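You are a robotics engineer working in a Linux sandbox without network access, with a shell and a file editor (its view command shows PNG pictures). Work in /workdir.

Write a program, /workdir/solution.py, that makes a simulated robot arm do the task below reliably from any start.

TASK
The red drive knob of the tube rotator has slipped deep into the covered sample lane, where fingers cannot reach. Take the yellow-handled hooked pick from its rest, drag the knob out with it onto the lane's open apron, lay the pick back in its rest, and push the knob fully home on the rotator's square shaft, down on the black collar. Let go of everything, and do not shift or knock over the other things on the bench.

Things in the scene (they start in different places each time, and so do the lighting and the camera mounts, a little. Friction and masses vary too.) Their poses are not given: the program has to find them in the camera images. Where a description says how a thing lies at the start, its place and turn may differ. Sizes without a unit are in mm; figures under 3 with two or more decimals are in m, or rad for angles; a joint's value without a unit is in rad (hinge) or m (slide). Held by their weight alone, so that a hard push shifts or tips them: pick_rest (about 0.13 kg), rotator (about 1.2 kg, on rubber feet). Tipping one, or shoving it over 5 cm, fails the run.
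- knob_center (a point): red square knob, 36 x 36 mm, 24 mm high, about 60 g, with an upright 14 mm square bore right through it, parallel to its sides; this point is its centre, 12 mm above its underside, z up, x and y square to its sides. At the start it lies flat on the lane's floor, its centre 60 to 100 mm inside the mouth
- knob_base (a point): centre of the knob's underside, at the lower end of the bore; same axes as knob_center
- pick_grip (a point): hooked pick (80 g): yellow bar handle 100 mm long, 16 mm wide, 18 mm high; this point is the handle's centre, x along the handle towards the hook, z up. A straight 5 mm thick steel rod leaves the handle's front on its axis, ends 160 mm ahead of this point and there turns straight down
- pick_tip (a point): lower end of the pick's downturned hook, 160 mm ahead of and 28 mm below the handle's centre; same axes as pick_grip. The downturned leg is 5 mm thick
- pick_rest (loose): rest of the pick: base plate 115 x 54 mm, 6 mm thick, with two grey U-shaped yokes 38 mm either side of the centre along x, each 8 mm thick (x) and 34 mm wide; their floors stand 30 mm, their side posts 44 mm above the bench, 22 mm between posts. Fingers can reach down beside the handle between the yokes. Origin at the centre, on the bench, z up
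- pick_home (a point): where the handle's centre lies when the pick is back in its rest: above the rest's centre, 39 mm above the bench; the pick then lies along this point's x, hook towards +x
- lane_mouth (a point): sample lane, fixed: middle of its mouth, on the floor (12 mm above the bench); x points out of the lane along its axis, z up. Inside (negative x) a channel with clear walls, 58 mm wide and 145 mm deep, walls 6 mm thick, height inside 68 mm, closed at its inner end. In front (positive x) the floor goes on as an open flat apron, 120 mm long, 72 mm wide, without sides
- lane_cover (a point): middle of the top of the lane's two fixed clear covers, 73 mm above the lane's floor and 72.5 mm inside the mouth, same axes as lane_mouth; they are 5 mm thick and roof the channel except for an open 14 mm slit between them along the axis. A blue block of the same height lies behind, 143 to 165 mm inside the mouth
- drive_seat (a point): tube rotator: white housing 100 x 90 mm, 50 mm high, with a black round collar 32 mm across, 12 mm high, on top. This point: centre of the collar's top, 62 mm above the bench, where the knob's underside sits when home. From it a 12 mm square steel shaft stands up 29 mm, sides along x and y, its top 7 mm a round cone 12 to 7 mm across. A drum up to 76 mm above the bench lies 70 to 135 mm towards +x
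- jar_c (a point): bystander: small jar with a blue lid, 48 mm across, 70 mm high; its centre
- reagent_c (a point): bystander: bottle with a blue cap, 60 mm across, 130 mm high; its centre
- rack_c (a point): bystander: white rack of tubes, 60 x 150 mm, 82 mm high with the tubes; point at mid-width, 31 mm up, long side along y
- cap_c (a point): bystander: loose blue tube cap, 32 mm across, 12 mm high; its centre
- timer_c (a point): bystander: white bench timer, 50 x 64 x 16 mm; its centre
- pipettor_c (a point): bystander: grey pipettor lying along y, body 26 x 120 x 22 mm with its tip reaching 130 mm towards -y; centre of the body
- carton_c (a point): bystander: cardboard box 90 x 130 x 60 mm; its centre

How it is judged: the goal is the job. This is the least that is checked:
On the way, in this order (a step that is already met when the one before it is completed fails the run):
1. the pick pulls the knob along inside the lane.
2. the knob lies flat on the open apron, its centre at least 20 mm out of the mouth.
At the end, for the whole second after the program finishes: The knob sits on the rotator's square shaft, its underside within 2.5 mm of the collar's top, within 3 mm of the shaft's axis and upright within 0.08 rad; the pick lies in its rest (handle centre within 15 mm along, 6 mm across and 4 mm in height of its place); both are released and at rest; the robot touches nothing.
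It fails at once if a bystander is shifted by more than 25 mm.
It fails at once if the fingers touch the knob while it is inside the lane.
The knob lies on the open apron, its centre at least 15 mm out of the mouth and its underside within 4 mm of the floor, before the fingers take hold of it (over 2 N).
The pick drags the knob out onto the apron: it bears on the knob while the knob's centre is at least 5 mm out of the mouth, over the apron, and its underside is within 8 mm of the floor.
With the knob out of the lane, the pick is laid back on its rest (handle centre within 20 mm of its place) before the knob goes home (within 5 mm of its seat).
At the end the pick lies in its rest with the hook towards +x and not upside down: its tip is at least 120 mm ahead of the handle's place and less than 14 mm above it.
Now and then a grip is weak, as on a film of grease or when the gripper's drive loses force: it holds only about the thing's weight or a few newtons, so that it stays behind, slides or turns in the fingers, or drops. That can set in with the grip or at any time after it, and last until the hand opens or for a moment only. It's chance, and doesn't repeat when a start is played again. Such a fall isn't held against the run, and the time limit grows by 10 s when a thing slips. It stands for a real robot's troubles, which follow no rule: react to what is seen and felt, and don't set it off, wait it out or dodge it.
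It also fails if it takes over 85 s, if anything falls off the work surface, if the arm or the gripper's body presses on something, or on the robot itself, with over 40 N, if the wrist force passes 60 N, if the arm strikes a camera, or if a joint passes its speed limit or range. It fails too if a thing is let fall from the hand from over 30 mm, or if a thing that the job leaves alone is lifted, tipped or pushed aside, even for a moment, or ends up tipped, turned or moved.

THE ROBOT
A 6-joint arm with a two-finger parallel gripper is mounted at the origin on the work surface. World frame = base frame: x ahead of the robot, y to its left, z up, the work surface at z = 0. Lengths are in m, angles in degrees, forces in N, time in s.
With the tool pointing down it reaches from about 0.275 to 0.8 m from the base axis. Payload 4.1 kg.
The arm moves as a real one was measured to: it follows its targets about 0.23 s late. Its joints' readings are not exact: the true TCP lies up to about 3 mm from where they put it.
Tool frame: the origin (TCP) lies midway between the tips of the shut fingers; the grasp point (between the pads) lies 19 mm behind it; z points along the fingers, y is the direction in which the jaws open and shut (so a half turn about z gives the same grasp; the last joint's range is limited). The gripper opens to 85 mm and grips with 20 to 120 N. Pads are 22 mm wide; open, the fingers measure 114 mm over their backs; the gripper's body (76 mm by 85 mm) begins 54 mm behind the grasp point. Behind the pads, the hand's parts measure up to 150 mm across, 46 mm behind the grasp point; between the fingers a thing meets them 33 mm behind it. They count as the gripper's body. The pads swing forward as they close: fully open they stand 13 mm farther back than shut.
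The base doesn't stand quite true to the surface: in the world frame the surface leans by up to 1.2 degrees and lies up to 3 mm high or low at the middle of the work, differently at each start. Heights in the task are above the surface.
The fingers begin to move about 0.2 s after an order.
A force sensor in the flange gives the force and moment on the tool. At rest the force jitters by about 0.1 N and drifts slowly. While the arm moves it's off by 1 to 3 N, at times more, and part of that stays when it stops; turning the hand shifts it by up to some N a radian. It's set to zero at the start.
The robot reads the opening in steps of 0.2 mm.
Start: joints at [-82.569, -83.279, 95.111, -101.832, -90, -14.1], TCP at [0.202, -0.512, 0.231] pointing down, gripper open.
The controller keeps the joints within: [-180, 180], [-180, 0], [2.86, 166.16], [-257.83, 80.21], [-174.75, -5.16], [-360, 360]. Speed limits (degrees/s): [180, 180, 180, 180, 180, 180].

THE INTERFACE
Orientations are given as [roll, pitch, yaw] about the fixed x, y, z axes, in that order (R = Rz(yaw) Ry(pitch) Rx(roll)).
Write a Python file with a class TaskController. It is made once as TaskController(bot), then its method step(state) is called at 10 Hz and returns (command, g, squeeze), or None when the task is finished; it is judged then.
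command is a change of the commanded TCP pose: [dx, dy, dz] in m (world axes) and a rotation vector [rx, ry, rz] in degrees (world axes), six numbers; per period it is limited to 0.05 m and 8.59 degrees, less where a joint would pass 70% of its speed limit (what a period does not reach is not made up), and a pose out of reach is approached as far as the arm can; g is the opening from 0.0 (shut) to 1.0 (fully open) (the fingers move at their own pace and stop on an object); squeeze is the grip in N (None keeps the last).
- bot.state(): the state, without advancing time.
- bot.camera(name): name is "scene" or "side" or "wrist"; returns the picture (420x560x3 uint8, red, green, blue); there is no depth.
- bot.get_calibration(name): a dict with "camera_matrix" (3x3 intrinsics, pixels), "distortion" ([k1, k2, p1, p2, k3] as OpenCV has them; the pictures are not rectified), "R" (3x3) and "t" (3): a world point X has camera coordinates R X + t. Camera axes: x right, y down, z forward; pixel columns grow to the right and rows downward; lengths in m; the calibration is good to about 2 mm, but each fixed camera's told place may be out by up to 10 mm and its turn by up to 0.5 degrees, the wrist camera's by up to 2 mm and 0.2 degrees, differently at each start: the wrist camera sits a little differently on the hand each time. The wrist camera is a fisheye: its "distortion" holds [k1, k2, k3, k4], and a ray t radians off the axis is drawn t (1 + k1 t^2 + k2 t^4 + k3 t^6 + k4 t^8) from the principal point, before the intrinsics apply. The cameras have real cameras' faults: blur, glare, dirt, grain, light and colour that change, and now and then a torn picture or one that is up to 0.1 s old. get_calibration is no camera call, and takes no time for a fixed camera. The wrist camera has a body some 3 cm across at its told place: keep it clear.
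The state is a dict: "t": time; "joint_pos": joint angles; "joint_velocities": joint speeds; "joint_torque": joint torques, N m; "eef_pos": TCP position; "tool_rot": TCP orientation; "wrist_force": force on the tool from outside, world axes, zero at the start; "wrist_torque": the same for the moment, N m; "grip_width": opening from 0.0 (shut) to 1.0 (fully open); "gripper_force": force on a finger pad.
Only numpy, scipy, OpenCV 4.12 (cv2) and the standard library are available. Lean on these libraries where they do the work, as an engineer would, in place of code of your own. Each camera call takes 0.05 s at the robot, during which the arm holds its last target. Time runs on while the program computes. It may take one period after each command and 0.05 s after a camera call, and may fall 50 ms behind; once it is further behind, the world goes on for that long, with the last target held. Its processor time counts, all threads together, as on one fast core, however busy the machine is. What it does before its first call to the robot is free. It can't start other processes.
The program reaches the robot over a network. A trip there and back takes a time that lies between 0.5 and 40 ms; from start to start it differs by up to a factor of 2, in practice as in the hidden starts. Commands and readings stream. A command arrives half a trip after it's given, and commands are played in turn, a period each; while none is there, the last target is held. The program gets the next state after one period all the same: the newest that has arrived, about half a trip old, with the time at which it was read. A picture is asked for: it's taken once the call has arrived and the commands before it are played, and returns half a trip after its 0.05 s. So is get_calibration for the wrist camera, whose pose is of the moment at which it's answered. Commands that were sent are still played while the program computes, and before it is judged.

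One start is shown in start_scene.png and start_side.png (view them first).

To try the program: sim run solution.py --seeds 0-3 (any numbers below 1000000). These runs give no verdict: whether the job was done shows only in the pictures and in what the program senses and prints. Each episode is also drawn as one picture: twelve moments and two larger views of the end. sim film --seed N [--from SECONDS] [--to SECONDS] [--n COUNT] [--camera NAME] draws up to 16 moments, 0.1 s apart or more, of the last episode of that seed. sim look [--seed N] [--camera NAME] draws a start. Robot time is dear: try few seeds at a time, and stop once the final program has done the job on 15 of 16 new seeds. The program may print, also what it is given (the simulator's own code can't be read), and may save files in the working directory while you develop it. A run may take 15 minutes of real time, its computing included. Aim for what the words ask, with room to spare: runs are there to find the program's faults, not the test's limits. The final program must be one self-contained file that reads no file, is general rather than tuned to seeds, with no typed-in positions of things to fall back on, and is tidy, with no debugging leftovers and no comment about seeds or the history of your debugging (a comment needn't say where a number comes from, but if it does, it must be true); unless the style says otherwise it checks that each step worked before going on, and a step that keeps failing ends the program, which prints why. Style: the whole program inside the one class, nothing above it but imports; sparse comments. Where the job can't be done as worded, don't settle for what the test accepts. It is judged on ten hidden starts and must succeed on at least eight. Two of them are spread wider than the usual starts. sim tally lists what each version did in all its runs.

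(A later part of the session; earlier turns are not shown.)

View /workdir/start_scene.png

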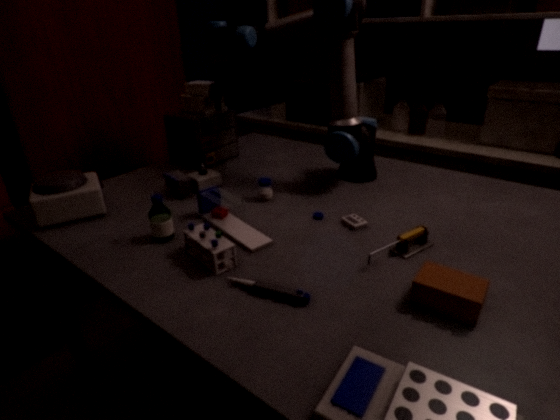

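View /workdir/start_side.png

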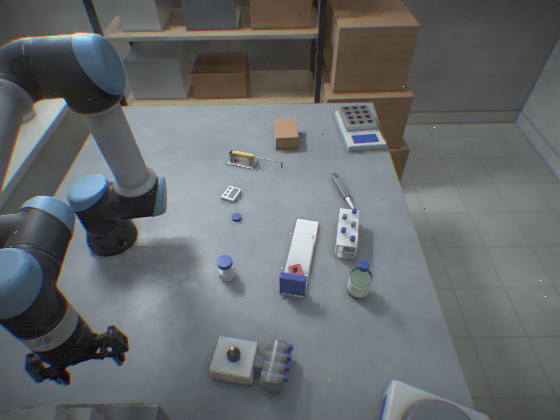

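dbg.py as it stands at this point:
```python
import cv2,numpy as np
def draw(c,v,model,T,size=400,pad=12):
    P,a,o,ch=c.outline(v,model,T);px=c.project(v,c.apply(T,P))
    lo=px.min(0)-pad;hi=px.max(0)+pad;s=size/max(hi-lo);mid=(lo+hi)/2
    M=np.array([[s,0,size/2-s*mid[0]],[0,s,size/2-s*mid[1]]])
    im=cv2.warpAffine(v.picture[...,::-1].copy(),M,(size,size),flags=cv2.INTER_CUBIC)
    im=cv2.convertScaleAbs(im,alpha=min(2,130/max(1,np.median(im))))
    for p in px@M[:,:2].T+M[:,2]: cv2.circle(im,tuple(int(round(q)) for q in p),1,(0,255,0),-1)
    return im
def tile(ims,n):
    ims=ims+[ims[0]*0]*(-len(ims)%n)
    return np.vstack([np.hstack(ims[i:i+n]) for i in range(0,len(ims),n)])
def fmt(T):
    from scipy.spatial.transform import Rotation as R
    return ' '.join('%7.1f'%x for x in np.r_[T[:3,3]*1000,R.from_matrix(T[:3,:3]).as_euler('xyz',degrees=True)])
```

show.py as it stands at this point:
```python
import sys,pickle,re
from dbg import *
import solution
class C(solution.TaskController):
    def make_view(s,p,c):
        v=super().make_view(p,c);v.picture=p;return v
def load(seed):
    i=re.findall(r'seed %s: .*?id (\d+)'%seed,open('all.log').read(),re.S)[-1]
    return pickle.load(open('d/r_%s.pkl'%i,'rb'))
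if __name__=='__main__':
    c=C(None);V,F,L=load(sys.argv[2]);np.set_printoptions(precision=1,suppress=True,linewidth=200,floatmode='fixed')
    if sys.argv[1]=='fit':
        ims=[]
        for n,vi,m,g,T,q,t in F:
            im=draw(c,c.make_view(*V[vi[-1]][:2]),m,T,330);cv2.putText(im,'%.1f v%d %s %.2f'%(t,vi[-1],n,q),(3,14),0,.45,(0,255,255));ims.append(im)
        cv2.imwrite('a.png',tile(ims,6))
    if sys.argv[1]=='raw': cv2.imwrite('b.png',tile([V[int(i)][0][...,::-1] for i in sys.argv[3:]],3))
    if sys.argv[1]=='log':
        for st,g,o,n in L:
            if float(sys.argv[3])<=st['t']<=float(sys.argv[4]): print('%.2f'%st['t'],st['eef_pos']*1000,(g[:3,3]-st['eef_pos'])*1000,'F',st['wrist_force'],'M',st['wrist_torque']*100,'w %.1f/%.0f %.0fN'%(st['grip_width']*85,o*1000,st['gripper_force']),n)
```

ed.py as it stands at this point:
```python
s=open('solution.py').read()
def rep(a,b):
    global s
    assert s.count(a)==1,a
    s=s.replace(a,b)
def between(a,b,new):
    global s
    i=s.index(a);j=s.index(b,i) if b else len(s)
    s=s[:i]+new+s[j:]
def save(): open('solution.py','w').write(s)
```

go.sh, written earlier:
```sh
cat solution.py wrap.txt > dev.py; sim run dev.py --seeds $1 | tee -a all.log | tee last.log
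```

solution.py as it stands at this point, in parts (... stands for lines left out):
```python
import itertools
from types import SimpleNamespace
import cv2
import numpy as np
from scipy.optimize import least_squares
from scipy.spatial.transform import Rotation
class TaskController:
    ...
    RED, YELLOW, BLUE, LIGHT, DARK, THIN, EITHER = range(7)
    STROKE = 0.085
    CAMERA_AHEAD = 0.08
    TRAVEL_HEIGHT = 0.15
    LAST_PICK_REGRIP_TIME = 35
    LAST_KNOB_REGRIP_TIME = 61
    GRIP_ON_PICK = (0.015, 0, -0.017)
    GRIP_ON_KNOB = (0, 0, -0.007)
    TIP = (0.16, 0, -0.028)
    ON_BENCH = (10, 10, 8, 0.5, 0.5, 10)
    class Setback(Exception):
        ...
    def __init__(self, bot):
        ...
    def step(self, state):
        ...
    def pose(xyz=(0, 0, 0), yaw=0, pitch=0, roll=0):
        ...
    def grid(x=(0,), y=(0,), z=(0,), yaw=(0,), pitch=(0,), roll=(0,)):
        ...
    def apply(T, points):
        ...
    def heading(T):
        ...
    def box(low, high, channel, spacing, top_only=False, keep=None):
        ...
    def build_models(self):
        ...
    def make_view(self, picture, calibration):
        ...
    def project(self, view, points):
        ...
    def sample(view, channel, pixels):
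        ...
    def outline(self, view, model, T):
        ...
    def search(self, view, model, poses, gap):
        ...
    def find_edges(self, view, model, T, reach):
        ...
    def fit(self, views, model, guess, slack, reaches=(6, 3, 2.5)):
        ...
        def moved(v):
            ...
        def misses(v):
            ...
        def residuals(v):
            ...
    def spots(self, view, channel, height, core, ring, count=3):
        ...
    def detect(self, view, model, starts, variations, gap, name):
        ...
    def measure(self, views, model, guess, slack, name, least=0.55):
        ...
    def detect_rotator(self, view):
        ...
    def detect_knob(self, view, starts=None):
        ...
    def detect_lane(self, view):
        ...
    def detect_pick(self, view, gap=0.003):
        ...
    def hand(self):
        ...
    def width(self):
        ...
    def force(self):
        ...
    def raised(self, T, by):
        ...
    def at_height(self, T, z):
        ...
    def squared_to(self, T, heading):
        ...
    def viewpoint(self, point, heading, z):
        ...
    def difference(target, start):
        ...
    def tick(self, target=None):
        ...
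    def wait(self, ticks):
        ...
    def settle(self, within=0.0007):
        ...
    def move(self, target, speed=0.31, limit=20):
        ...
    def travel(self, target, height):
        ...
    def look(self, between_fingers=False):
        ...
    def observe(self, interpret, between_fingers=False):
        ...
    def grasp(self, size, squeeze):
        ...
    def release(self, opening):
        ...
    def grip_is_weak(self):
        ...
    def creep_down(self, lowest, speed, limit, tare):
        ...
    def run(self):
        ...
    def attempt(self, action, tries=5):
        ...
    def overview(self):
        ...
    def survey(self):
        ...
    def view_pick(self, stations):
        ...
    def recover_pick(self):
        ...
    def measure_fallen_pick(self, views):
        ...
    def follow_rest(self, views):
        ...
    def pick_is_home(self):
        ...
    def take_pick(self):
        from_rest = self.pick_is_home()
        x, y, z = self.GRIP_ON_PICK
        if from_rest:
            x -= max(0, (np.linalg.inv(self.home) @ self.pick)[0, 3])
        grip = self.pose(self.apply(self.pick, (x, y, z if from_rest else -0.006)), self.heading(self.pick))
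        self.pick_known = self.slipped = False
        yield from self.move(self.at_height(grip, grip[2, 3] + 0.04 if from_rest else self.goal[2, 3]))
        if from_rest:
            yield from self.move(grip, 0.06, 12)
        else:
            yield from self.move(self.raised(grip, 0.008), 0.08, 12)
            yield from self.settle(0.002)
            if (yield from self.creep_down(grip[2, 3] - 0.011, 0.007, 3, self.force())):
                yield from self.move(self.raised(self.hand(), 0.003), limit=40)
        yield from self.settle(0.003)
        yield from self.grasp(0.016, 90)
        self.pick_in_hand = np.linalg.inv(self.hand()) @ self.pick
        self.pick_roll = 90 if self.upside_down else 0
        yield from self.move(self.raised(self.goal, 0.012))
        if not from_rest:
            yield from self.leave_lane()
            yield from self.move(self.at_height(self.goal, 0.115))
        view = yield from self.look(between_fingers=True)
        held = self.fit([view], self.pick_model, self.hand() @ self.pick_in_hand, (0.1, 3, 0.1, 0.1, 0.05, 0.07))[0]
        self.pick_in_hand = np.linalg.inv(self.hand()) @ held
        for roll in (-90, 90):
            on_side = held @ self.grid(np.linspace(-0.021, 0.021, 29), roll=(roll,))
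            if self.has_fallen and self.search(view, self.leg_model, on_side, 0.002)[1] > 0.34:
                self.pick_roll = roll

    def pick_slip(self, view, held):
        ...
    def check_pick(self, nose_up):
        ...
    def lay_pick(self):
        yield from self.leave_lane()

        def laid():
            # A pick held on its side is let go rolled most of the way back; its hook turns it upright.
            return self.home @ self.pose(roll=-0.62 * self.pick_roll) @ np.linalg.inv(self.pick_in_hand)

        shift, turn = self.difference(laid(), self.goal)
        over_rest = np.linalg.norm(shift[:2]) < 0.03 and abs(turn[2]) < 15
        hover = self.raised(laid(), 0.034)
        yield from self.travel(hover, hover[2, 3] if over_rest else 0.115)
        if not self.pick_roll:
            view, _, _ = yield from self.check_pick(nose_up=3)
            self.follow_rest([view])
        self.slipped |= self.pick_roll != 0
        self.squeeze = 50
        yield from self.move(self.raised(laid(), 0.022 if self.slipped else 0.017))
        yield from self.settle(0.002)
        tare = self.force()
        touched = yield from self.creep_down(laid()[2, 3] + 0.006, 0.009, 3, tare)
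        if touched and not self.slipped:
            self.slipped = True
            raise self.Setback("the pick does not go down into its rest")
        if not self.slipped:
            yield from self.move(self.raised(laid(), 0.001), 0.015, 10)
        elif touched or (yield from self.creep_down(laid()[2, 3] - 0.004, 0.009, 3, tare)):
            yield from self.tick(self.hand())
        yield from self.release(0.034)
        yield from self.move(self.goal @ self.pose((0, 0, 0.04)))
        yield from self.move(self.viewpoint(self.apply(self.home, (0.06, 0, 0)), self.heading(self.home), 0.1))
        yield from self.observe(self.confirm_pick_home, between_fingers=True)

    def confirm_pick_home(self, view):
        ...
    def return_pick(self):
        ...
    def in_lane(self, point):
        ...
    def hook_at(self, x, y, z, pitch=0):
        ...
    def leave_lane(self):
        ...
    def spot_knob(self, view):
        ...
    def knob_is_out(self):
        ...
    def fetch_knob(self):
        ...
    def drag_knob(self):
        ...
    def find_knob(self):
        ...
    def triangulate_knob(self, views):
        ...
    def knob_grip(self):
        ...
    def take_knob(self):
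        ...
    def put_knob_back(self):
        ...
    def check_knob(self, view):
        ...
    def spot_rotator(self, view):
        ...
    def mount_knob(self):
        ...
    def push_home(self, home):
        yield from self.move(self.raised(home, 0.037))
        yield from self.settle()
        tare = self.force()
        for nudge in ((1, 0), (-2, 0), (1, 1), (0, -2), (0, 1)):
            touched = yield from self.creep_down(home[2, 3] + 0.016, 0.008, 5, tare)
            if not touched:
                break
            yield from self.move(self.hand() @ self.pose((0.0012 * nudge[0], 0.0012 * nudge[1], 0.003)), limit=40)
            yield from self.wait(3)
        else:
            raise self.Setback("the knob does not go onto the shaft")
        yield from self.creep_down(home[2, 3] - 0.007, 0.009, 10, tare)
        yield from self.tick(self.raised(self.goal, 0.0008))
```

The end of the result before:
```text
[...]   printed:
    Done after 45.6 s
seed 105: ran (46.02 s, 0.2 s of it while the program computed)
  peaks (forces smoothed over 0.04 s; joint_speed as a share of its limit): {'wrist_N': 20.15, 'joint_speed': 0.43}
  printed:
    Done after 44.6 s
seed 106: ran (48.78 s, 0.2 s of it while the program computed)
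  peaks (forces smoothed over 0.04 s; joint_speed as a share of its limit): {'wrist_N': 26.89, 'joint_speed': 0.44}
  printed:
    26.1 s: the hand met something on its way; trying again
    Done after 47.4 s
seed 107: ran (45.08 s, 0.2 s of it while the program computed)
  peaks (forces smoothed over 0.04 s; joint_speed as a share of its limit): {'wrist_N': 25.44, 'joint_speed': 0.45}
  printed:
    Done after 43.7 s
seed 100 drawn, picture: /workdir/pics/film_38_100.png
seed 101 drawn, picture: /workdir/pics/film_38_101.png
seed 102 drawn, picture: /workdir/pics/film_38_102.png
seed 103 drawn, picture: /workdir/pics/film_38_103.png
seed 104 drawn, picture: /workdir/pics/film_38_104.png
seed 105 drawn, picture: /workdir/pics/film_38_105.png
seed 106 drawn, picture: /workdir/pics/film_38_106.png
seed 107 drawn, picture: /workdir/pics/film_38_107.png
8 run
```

```bash
cd /workdir; cat > ends.py <<'E'
import sys,re,cv2
from dbg import tile
ims=[]
for s,p in re.findall(r'seed (\d+) drawn, picture: (\S+)',open(sys.argv[1]).read()):
    a=cv2.imread(p)[675:]
    im=cv2.hconcat([cv2.resize(a[150:290,250:350],(330,462),interpolation=2),cv2.resize(a[110:450,740:1040],(408,462),interpolation=2)]);cv2.putText(im,s,(5,25),0,.8,(0,255,255),2);ims.append(im)
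cv2.imwrite('a.png',tile(ims,2))
E
python3 ends.py f1.log; sim film --seed 106 --from 23.5 --to 30 --n 12 --camera wrist;  sim film --seed 103 --from 10.5 --to 20 --n 12 --camera wrist
```

View /workdir/a.png

```text
picture: /workdir/pics/part_1_106.png
picture: /workdir/pics/part_2_103.png
```

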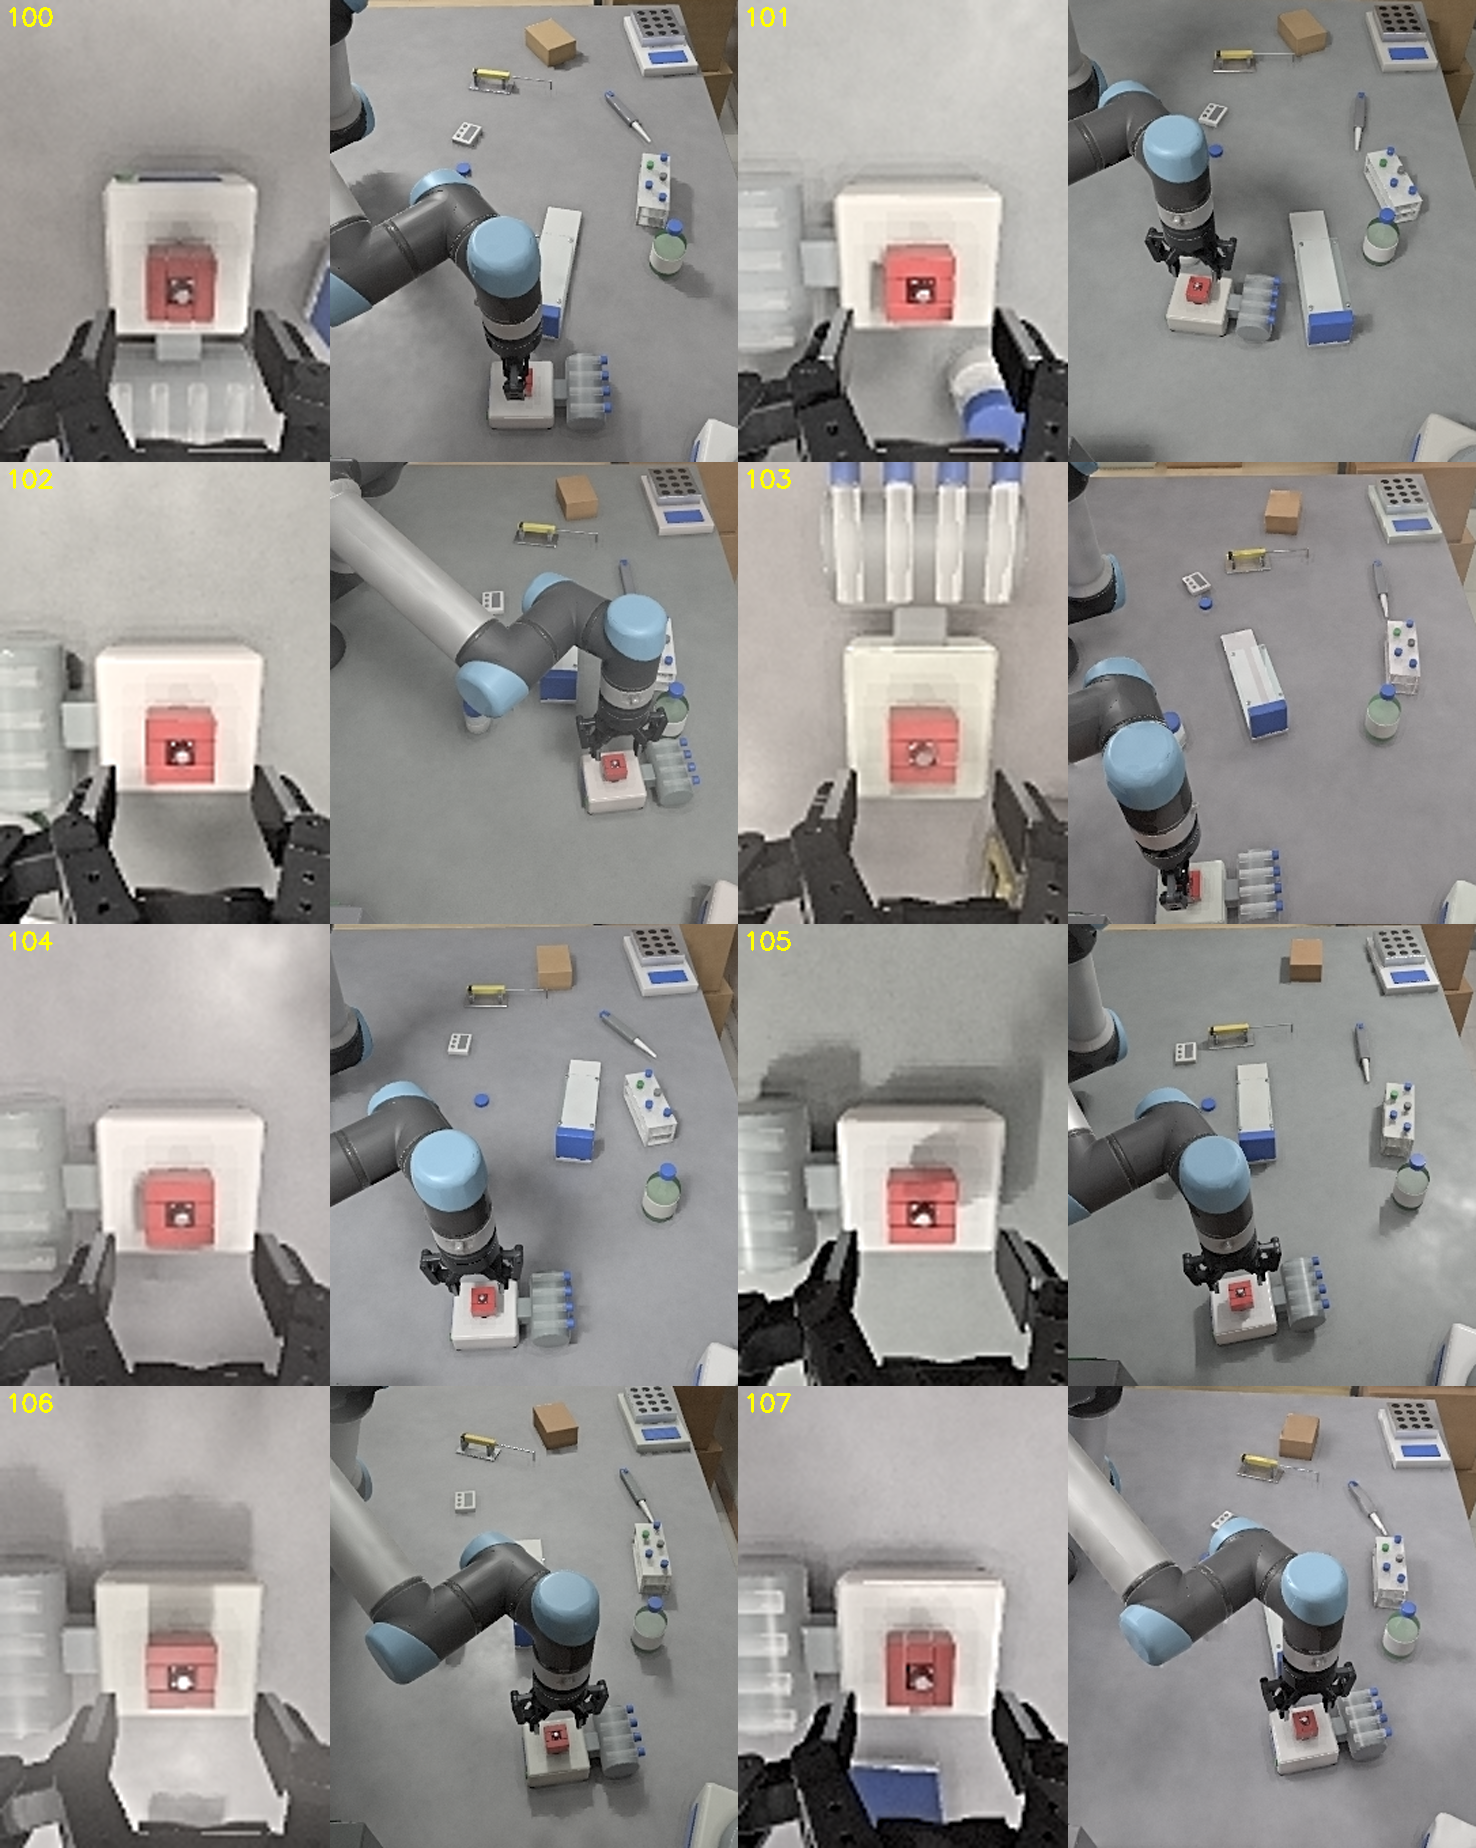

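```bash
cd /workdir; sh go.sh 101,106 | grep -v drawn; python3 - <<'E'
from show import *
np.set_printoptions(precision=1,suppress=True)
for seed in (101,106):
    for st,g,o,n in load(seed)[2]:
        if st['wrist_force'][2]>7: print(seed,'%.1f'%st['t'],st['eef_pos']*1e3,st['wrist_force'],round(st['gripper_force']),n)
E
```

View /workdir/pics/part_1_106.png

```text
seed 101: ran (46.12 s, 0.21 s of it while the program computed)
  peaks (forces smoothed over 0.04 s; joint_speed as a share of its limit): {'wrist_N': 35.09, 'joint_speed': 0.4}
  printed:
    id 8853441211
      5.8 v2  knob                628.8  -272.1    26.7    -0.0    -0.0    12.9 1.00
      5.8 v2  lane                619.0  -185.4    16.4    -0.3     0.7    97.8 0.99
      9.5 v3  pick                406.3   433.3    38.2     0.1    -0.0     5.2 0.95
      9.5 v4  pick                407.1   432.9    36.6    -0.4    -0.4     5.0 0.98
      9.5 v4  rest                408.3   433.1    36.0    -0.4    -0.4     5.0 0.90
     12.1 v5  pick hand           -15.3     0.2    16.5    -0.4    -0.3     0.0 0.84
     15.5 v6  slip 1.0 -0.5
     17.2 v7  knob                629.0  -271.9    29.4    -0.3     0.8   103.2 0.93
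     22.5 v8  knob                608.4  -111.1    27.3    -0.3     0.8   102.7 0.93
     25.3 v9  slip 1.5 0.0
     25.3 v9  rest                408.5   432.7    36.0    -0.4    -0.4     4.6 0.79
     27.3 creep False above lowest 1.2 gave [0. 0.] F [0.5 0.2 0.8]
     29.4 v10 pick                407.2   433.2    36.5    -0.4    -0.4     5.4 0.96
     31.7 v11 flat-lying knob     608.1  -111.1    27.1     0.3    -0.8   -77.4 1.00
     36.6 v12 rotator             415.7  -288.1    58.7    -0.1    -0.1    -5.1 0.95
     37.7 v13 rotator             415.6  -287.7    59.5     0.4    -0.2    -5.0 0.89
     37.7 v14 knob in the hand     -0.5     0.0     4.8     0.2    -1.7     0.4 0.93
     41.4 creep False above lowest 1.1 gave [-0.  -0.1] F [-0.6 -0.6  0.5]
     43.2 creep True above lowest 8.5 gave [-0. -0.] F [-5.1  3.6 15.6]
     44.7 v15 seated knob         415.6  -287.5    72.3     0.0    -0.0   -95.1 1.00
    Done after 44.7 s
seed 106: ran (44.8 s, 0.27 s of it while the program computed)
  peaks (forces smoothed over 0.04 s; joint_speed as a share of its limit): {'wrist_N': 22.87, 'joint_speed': 0.44}
  printed:
    id 8853442580
      6.0 v2  knob                518.3   -91.9    21.4     0.1     0.0    -6.5 0.96
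      6.0 v2  lane                512.4   -30.3    13.6    -0.2     0.5    93.4 0.99
      9.4 v3  pick                376.9   435.2    44.3    -0.1    -0.2   -19.8 0.98
      9.4 v4  pick                377.0   434.9    44.7    -0.1    -0.6   -19.7 0.98
      9.4 v4  rest                373.4   436.7    44.2    -0.1    -0.6   -19.9 0.58
     12.0 v5  pick hand           -15.3     0.2    16.5    -0.2    -0.6     0.0 0.85
     15.0 v6  slip 0.0 -1.0
     16.5 v7  knob                518.4   -90.8    26.0    -0.4     0.5    81.5 0.71
     21.3 v8  knob                508.9    42.8    24.9    -0.5     0.3    59.8 0.84
     23.7 v9  slip 0.5 -0.5
     23.7 v9  rest                373.3   435.8    44.1    -0.1    -0.6   -19.9 0.54
     25.7 creep False above lowest 1.3 gave [0. 0.] F [-0.2  0.2  0.4]
     27.7 v10 pick                376.6   435.0    44.8    -0.1    -0.7   -19.7 0.99
     30.1 v11 flat-lying knob     508.5    42.6    24.6     0.5    -0.3  -119.9 1.00
     35.4 v12 rotator             555.8  -407.0    55.5     0.2    -0.3     6.8 0.96
     36.5 v13 rotator             555.6  -406.9    57.1     0.2    -0.6     7.2 0.85
     36.5 v14 knob in the hand      0.4     0.2     8.3     0.4     1.0    -0.1 1.00
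     40.2 creep False above lowest 1.4 gave [ 0.3 -0.5] F [ 0.6 -0.6 -0. ]
     41.9 creep True above lowest 10.6 gave [-0.1  0.1] F [-4.   3.3 17.6]
     43.4 v15 seated knob         555.6  -406.5    70.3     0.0     0.0   -82.6 1.00
    Done after 43.4 s
2 run
101 11.4 [422.2 434.2  19.9] [-4.3 -4.8  8.1] 89 fetch_knob/take_pick/grasp
101 43.2 [ 415.6 -288.5   68.2] [-3.9  4.6 15.3] 74 mount_knob/push_home
101 43.3 [ 415.7 -288.7   68. ] [-9.4  9.8 29.8] 75 mount_knob/release
101 43.4 [ 415.7 -288.7   68. ] [-10.5  10.5  31.9] 75 mount_knob/release
101 43.5 [ 415.7 -288.7   68. ] [-10.4  10.3  31.1] 75 mount_knob/release
106 11.3 [391.3 429.8  28. ] [-3.7 -3.2  7.3] 90 fetch_knob/take_pick/grasp
106 41.8 [ 555.8 -407.2   64.6] [-1.   1.4  9.6] 72 mount_knob/push_home/creep_down/creep_down
106 41.9 [ 556.  -407.5   64.4] [-3.7  3.4 17.7] 73 mount_knob/push_home
106 42.0 [ 556.1 -407.6   64.3] [-5.4  4.7 22.4] 74 mount_knob/release
106 42.1 [ 556.1 -407.6   64.3] [-5.2  4.5 21.7] 74 mount_knob/release
106 42.2 [ 556.1 -407.6   64.3] [-4.5  3.9 20.5] 74 mount_knob/release
```

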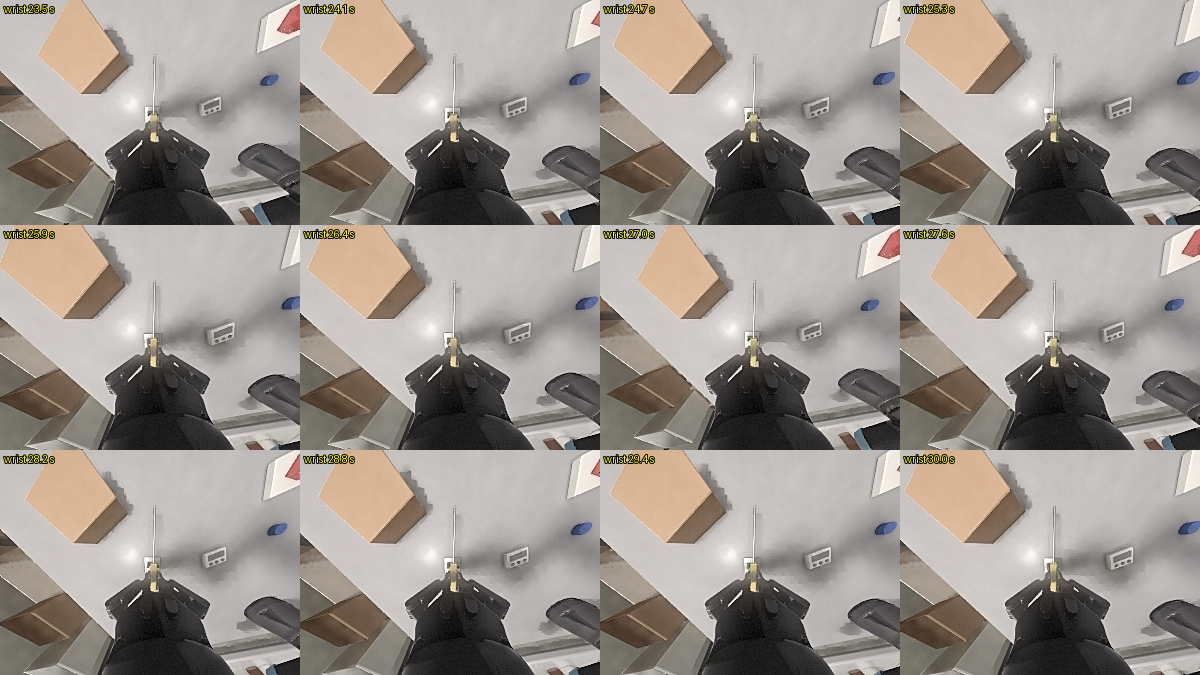

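```bash
cd /workdir; python3 - <<'E'
from ed import *
between("        tare = self.force()\n        touched = yield from self.creep_down(laid","        yield from self.release(0.034)",'''        if (yield from self.creep_down(laid()[2, 3] - 0.004, 0.008, 3, self.force())):
            yield from self.tick(self.hand())
        if self.goal[2, 3] > laid()[2, 3] + 0.009 and not self.slipped:
            self.slipped = True
            raise self.Setback("the pick does not go down into its rest")
''')
rep("0.022 if self.slipped else 0.017","0.022 if self.slipped else 0.018")
rep("x -= max(0, (np.linalg.inv(self.home) @ self.pick)[0, 3])","x -= max(0, (np.linalg.inv(self.rest) @ self.pick)[0, 3])")
rep("home[2, 3] - 0.007, 0.009, 10, tare","home[2, 3] - 0.007, 0.007, 8, tare")
rep("self.tick(self.raised(self.goal, 0.0008))","self.tick(self.raised(self.hand(), -0.0007))")
save()
E
sim run solution.py --seeds 200-207 | tee f2.log | grep -v drawn; python3 ends.py f2.log
```

View /workdir/a.png

```text
seed 200: ran (54.8 s, 0.31 s of it while the program computed)
  peaks (forces smoothed over 0.04 s; joint_speed as a share of its limit): {'wrist_N': 13.95, 'joint_speed': 0.44}
  printed:
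    12.4 s: the grip has gone weak; trying again
    12.9 s: the load slipped out of the fingers; trying again
    Done after 53.4 s
seed 201: ran (47.31 s, 0.21 s of it while the program computed)
  peaks (forces smoothed over 0.04 s; joint_speed as a share of its limit): {'wrist_N': 15.83, 'joint_speed': 0.43}
  printed:
    Done after 45.9 s
seed 202: ran (48.17 s, 0.23 s of it while the program computed)
  peaks (forces smoothed over 0.04 s; joint_speed as a share of its limit): {'wrist_N': 13.62, 'joint_speed': 0.43}
  printed:
    Done after 46.8 s
seed 203: ran (47.11 s, 0.2 s of it while the program computed)
  peaks (forces smoothed over 0.04 s; joint_speed as a share of its limit): {'wrist_N': 16.12, 'joint_speed': 0.45}
  printed:
    Done after 45.7 s
seed 204: ran (47.08 s, 0.23 s of it while the program computed)
  peaks (forces smoothed over 0.04 s; joint_speed as a share of its limit): {'wrist_N': 14.52, 'joint_speed': 0.44}
  printed:
    Done after 45.7 s
seed 205: ran (49.31 s, 0.19 s of it while the program computed)
  peaks (forces smoothed over 0.04 s; joint_speed as a share of its limit): {'wrist_N': 21.59, 'joint_speed': 0.46}
  printed:
    Done after 47.9 s
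seed 206: ran (49.55 s, 0.21 s of it while the program computed)
  peaks (forces smoothed over 0.04 s; joint_speed as a share of its limit): {'wrist_N': 17.33, 'joint_speed': 0.44}
  printed:
    Done after 48.2 s
seed 207: ran (46.72 s, 0.2 s of it while the program computed)
  peaks (forces smoothed over 0.04 s; joint_speed as a share of its limit): {'wrist_N': 15.98, 'joint_speed': 0.45}
  printed:
    Done after 45.3 s
8 run
```

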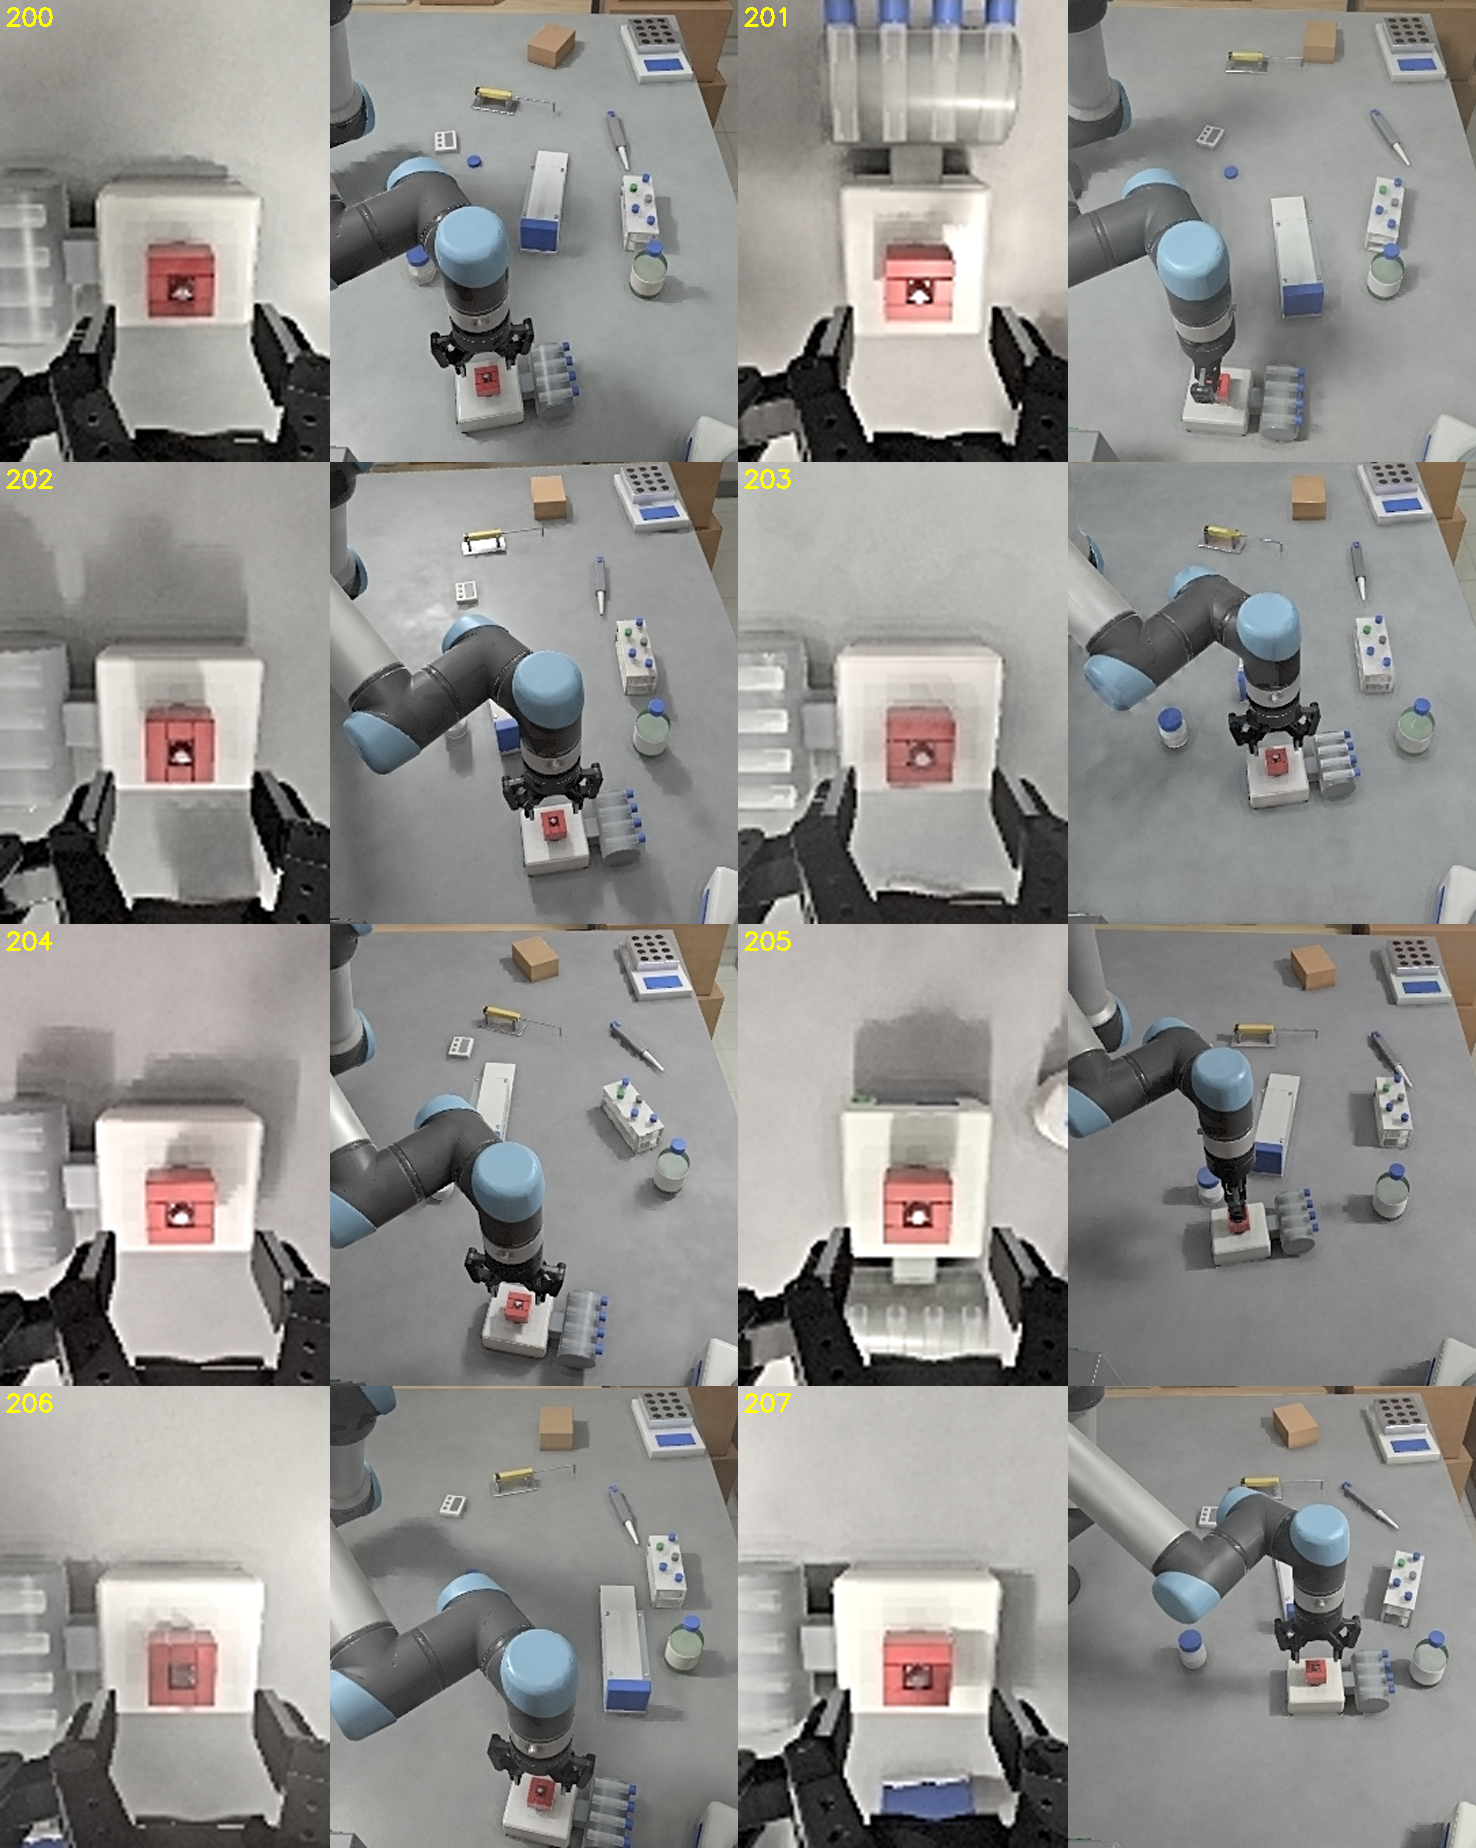

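```bash
cd /workdir; sim run solution.py --seeds 208-215 | tee f3.log | grep -v drawn; python3 ends.py f3.log; sim tally | tail -8
```

View /workdir/a.png

```text
seed 208: ran (49.25 s, 0.21 s of it while the program computed)
  peaks (forces smoothed over 0.04 s; joint_speed as a share of its limit): {'wrist_N': 17.9, 'joint_speed': 0.45}
  printed:
    Done after 47.9 s
seed 209: ran (51.53 s, 0.23 s of it while the program computed)
  peaks (forces smoothed over 0.04 s; joint_speed as a share of its limit): {'wrist_N': 14.52, 'joint_speed': 0.45}
  printed:
    Done after 50.2 s
seed 210: ran (47.79 s, 0.22 s of it while the program computed)
  peaks (forces smoothed over 0.04 s; joint_speed as a share of its limit): {'wrist_N': 12.89, 'joint_speed': 0.45}
  printed:
    Done after 46.4 s
seed 211: ran (46.01 s, 0.22 s of it while the program computed)
  peaks (forces smoothed over 0.04 s; joint_speed as a share of its limit): {'wrist_N': 14.51, 'joint_speed': 0.44}
  printed:
    Done after 44.6 s
seed 212: ran (47.02 s, 0.2 s of it while the program computed)
  peaks (forces smoothed over 0.04 s; joint_speed as a share of its limit): {'wrist_N': 15.33, 'joint_speed': 0.44}
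  printed:
    Done after 45.6 s
seed 213: ran (48.11 s, 0.24 s of it while the program computed)
  peaks (forces smoothed over 0.04 s; joint_speed as a share of its limit): {'wrist_N': 17.59, 'joint_speed': 0.44}
  printed:
    Done after 46.7 s
seed 214: ran (45.29 s, 0.19 s of it while the program computed)
  peaks (forces smoothed over 0.04 s; joint_speed as a share of its limit): {'wrist_N': 13.21, 'joint_speed': 0.44}
  printed:
    Done after 43.9 s
seed 215: ran (45.47 s, 0.18 s of it while the program computed)
  peaks (forces smoothed over 0.04 s; joint_speed as a share of its limit): {'wrist_N': 13.22, 'joint_speed': 0.47}
  printed:
    Done after 44.1 s
8 run
version 10, dev_8.py: 1 runs, on seeds 8; peak wrist force 13 N, highest fall 18 mm, largest shift of a thing to be left alone 0 mm
version 11, dev_7.py: 1 runs, on seeds 7; peak wrist force 27 N, highest fall 34 mm, largest shift of a thing to be left alone 0 mm
version 12, dev_13.py: 1 runs, on seeds 13; peak wrist force 18 N, highest fall 44 mm, largest shift of a thing to be left alone 0 mm
version 13, dev_8.py: 1 runs, on seeds 8; peak wrist force 34 N, highest fall 77 mm, largest shift of a thing to be left alone 0 mm
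version 14, dev_14.py: 1 runs, on seeds 14; peak wrist force 22 N, highest fall 59 mm, largest shift of a thing to be left alone 0 mm
version 15, solution.py: 8 runs, on seeds 100-107; peak wrist force 35 N, highest fall 0 mm, largest shift of a thing to be left alone 0 mm
version 16, dev.py: 2 runs, on seeds 101,106; peak wrist force 35 N, highest fall 0 mm, largest shift of a thing to be left alone 0 mm
version 17, solution.py as it stands: 16 runs, on seeds 200-215; peak wrist force 22 N, highest fall 9 mm, largest shift of a thing to be left alone 0 mm
```

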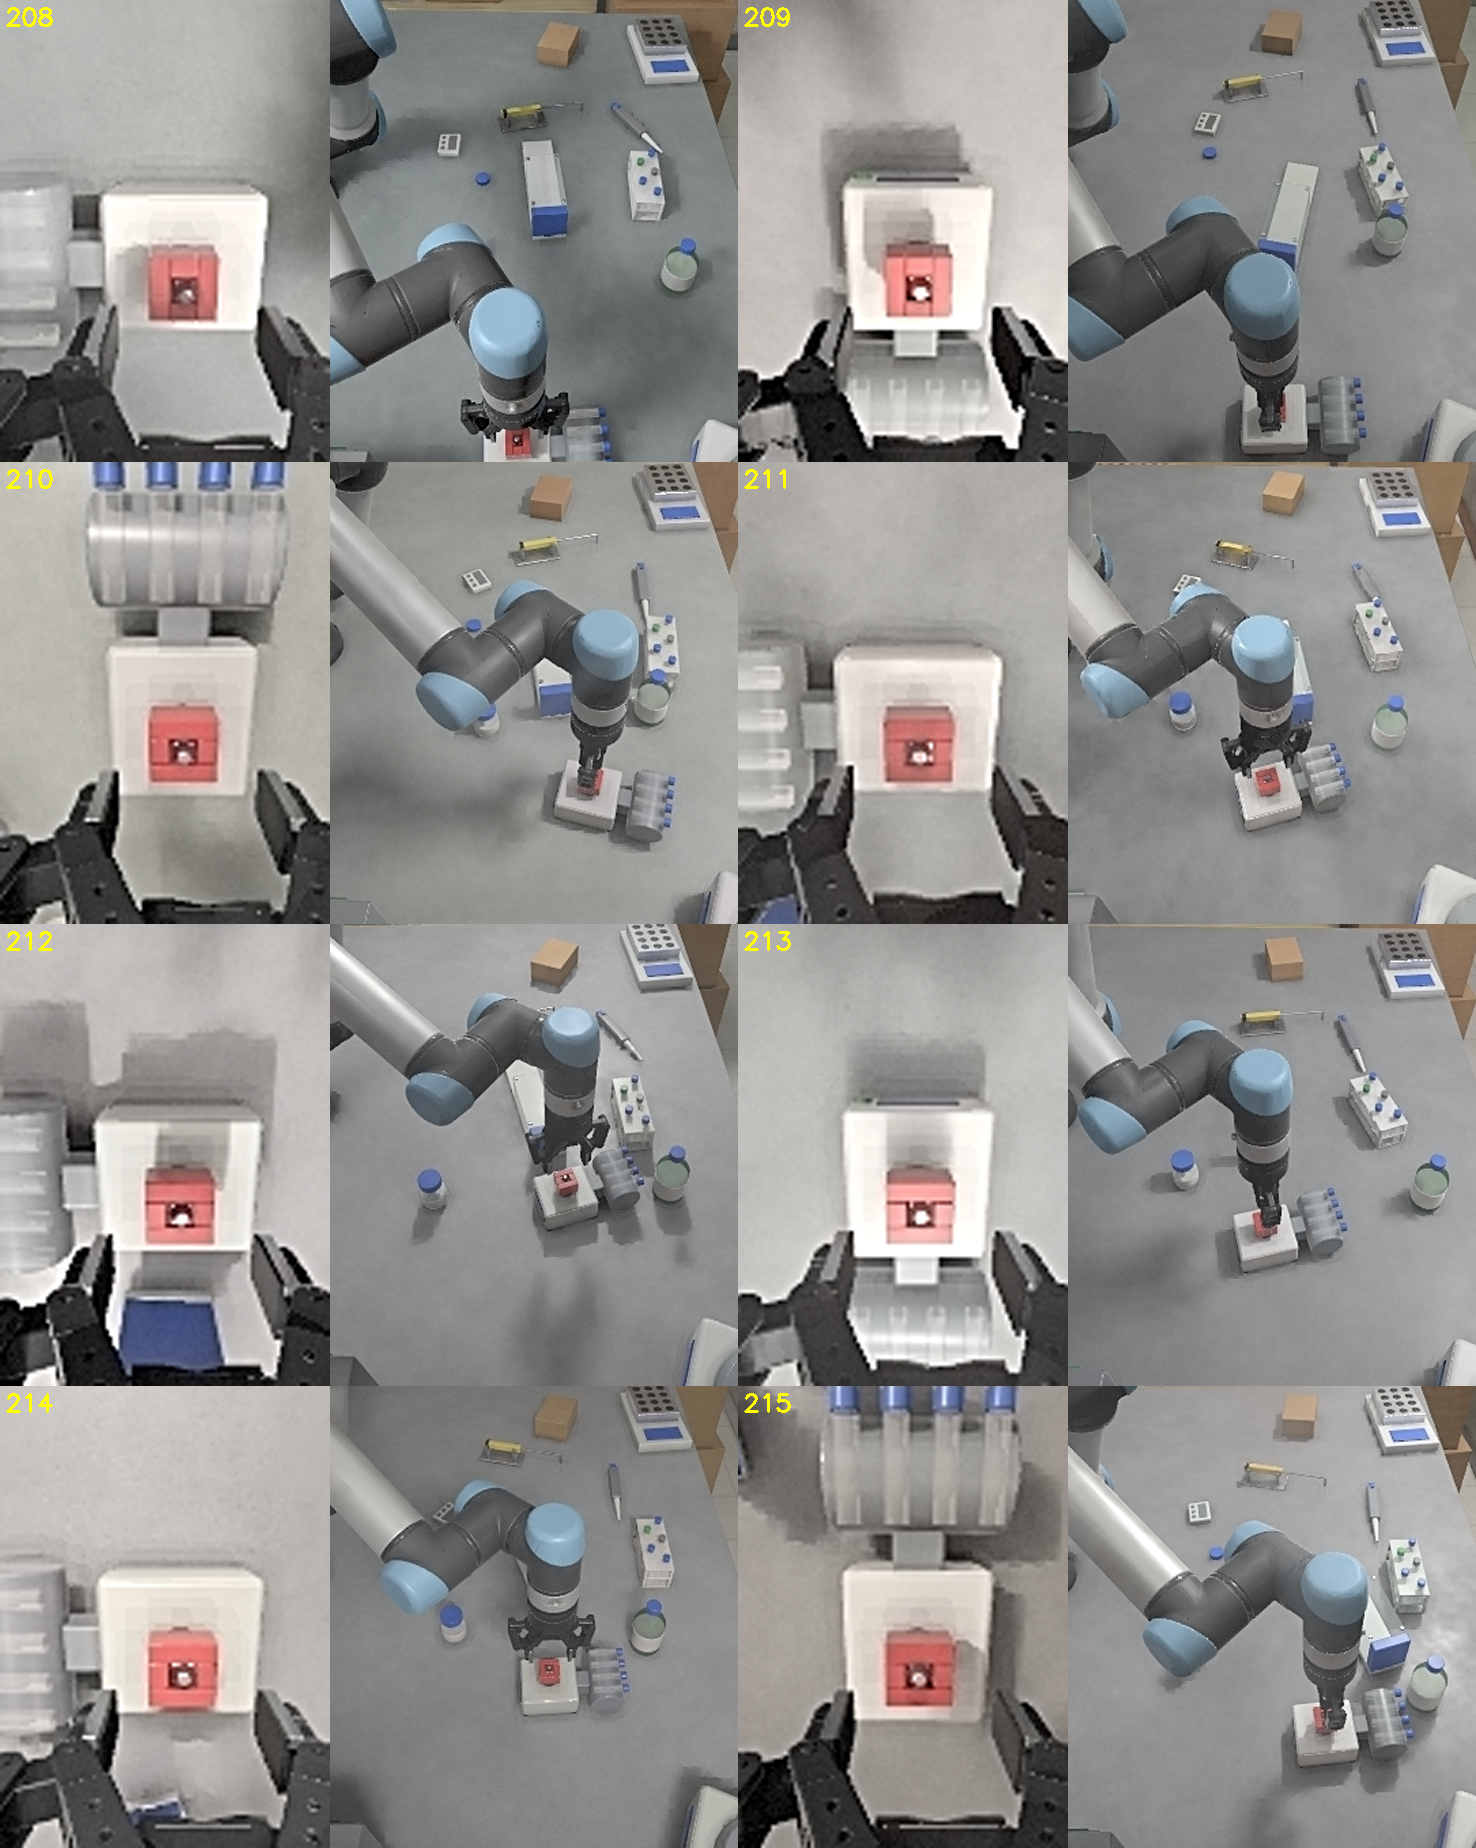

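```bash
cd /workdir; p=$(sim film --seed 212 --from 45 --to 47 --n 1 --camera scene | sed 's/picture: //'); cp $p b.png; sim tally | head -10; grep -n -iE "seed|debug|open\(|pickle" solution.py; wc -l solution.py; mkdir -p dev; mv p0.py p1.py t?.py vis.py dev*.py inj* o_*.log *.txt *.sh mont.py weak.py ed.py ends.py show.py dbg.py m?.png c.png *.log d dev/
```

View /workdir/b.png

```text
versions 1-5: 18 runs
version 6, dev.py: 4 runs, on seeds 6,9,11-12; peak wrist force 20 N, highest fall 0 mm, largest shift of a thing to be left alone 0 mm
version 7, dev_8.py: 1 runs, on seeds 8; peak wrist force 5 N, highest fall 76 mm, largest shift of a thing to be left alone 0 mm
version 8, dev_9.py: 1 runs, on seeds 9; peak wrist force 28 N, highest fall 40 mm, largest shift of a thing to be left alone 6 mm
version 9, dev_10.py: 1 runs, on seeds 10; peak wrist force 17 N, highest fall 50 mm, largest shift of a thing to be left alone 0 mm
version 10, dev_8.py: 1 runs, on seeds 8; peak wrist force 13 N, highest fall 18 mm, largest shift of a thing to be left alone 0 mm
version 11, dev_7.py: 1 runs, on seeds 7; peak wrist force 27 N, highest fall 34 mm, largest shift of a thing to be left alone 0 mm
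version 12, dev_13.py: 1 runs, on seeds 13; peak wrist force 18 N, highest fall 44 mm, largest shift of a thing to be left alone 0 mm
version 13, dev_8.py: 1 runs, on seeds 8; peak wrist force 34 N, highest fall 77 mm, largest shift of a thing to be left alone 0 mm
version 14, dev_14.py: 1 runs, on seeds 14; peak wrist force 22 N, highest fall 59 mm, largest shift of a thing to be left alone 0 mm
805 solution.py
mv: cannot stat 'inj_10.txt': No such file or directory
mv: cannot stat 'inj_13.txt': No such file or directory
mv: cannot stat 'inj_14.txt': No such file or directory
mv: cannot stat 'inj_7.txt': No such file or directory
mv: cannot stat 'inj_8.txt': No such file or directory
mv: cannot stat 'inj_9.txt': No such file or directory
mv: cannot stat 'inj.sh': No such file or directory
mv: cannot stat 'o_10.log': No such file or directory
mv: cannot stat 'o_13.log': No such file or directory
mv: cannot stat 'o_14.log': No such file or directory
mv: cannot stat 'o_7.log': No such file or directory
mv: cannot stat 'o_8.log': No such file or directory
mv: cannot stat 'o_9.log': No such file or directory
```

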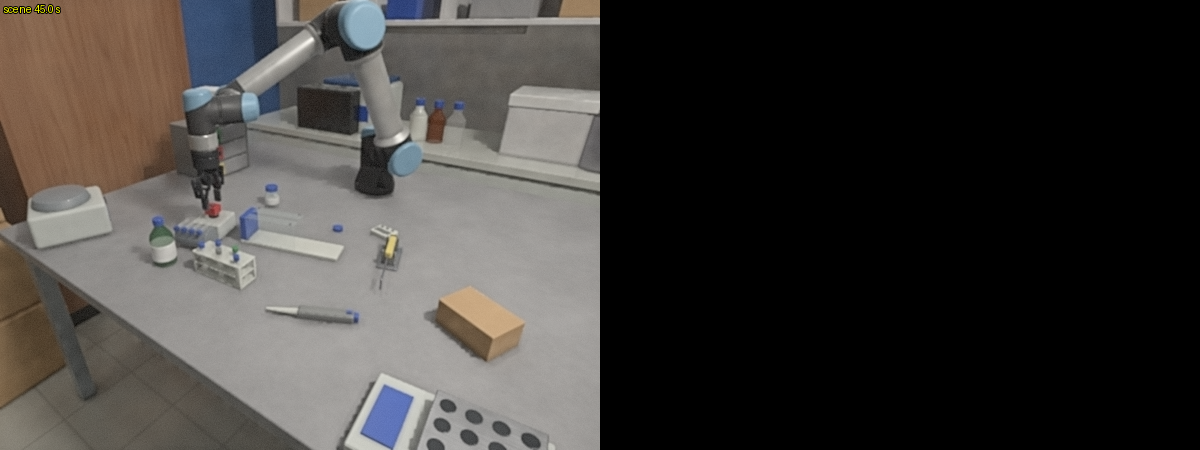

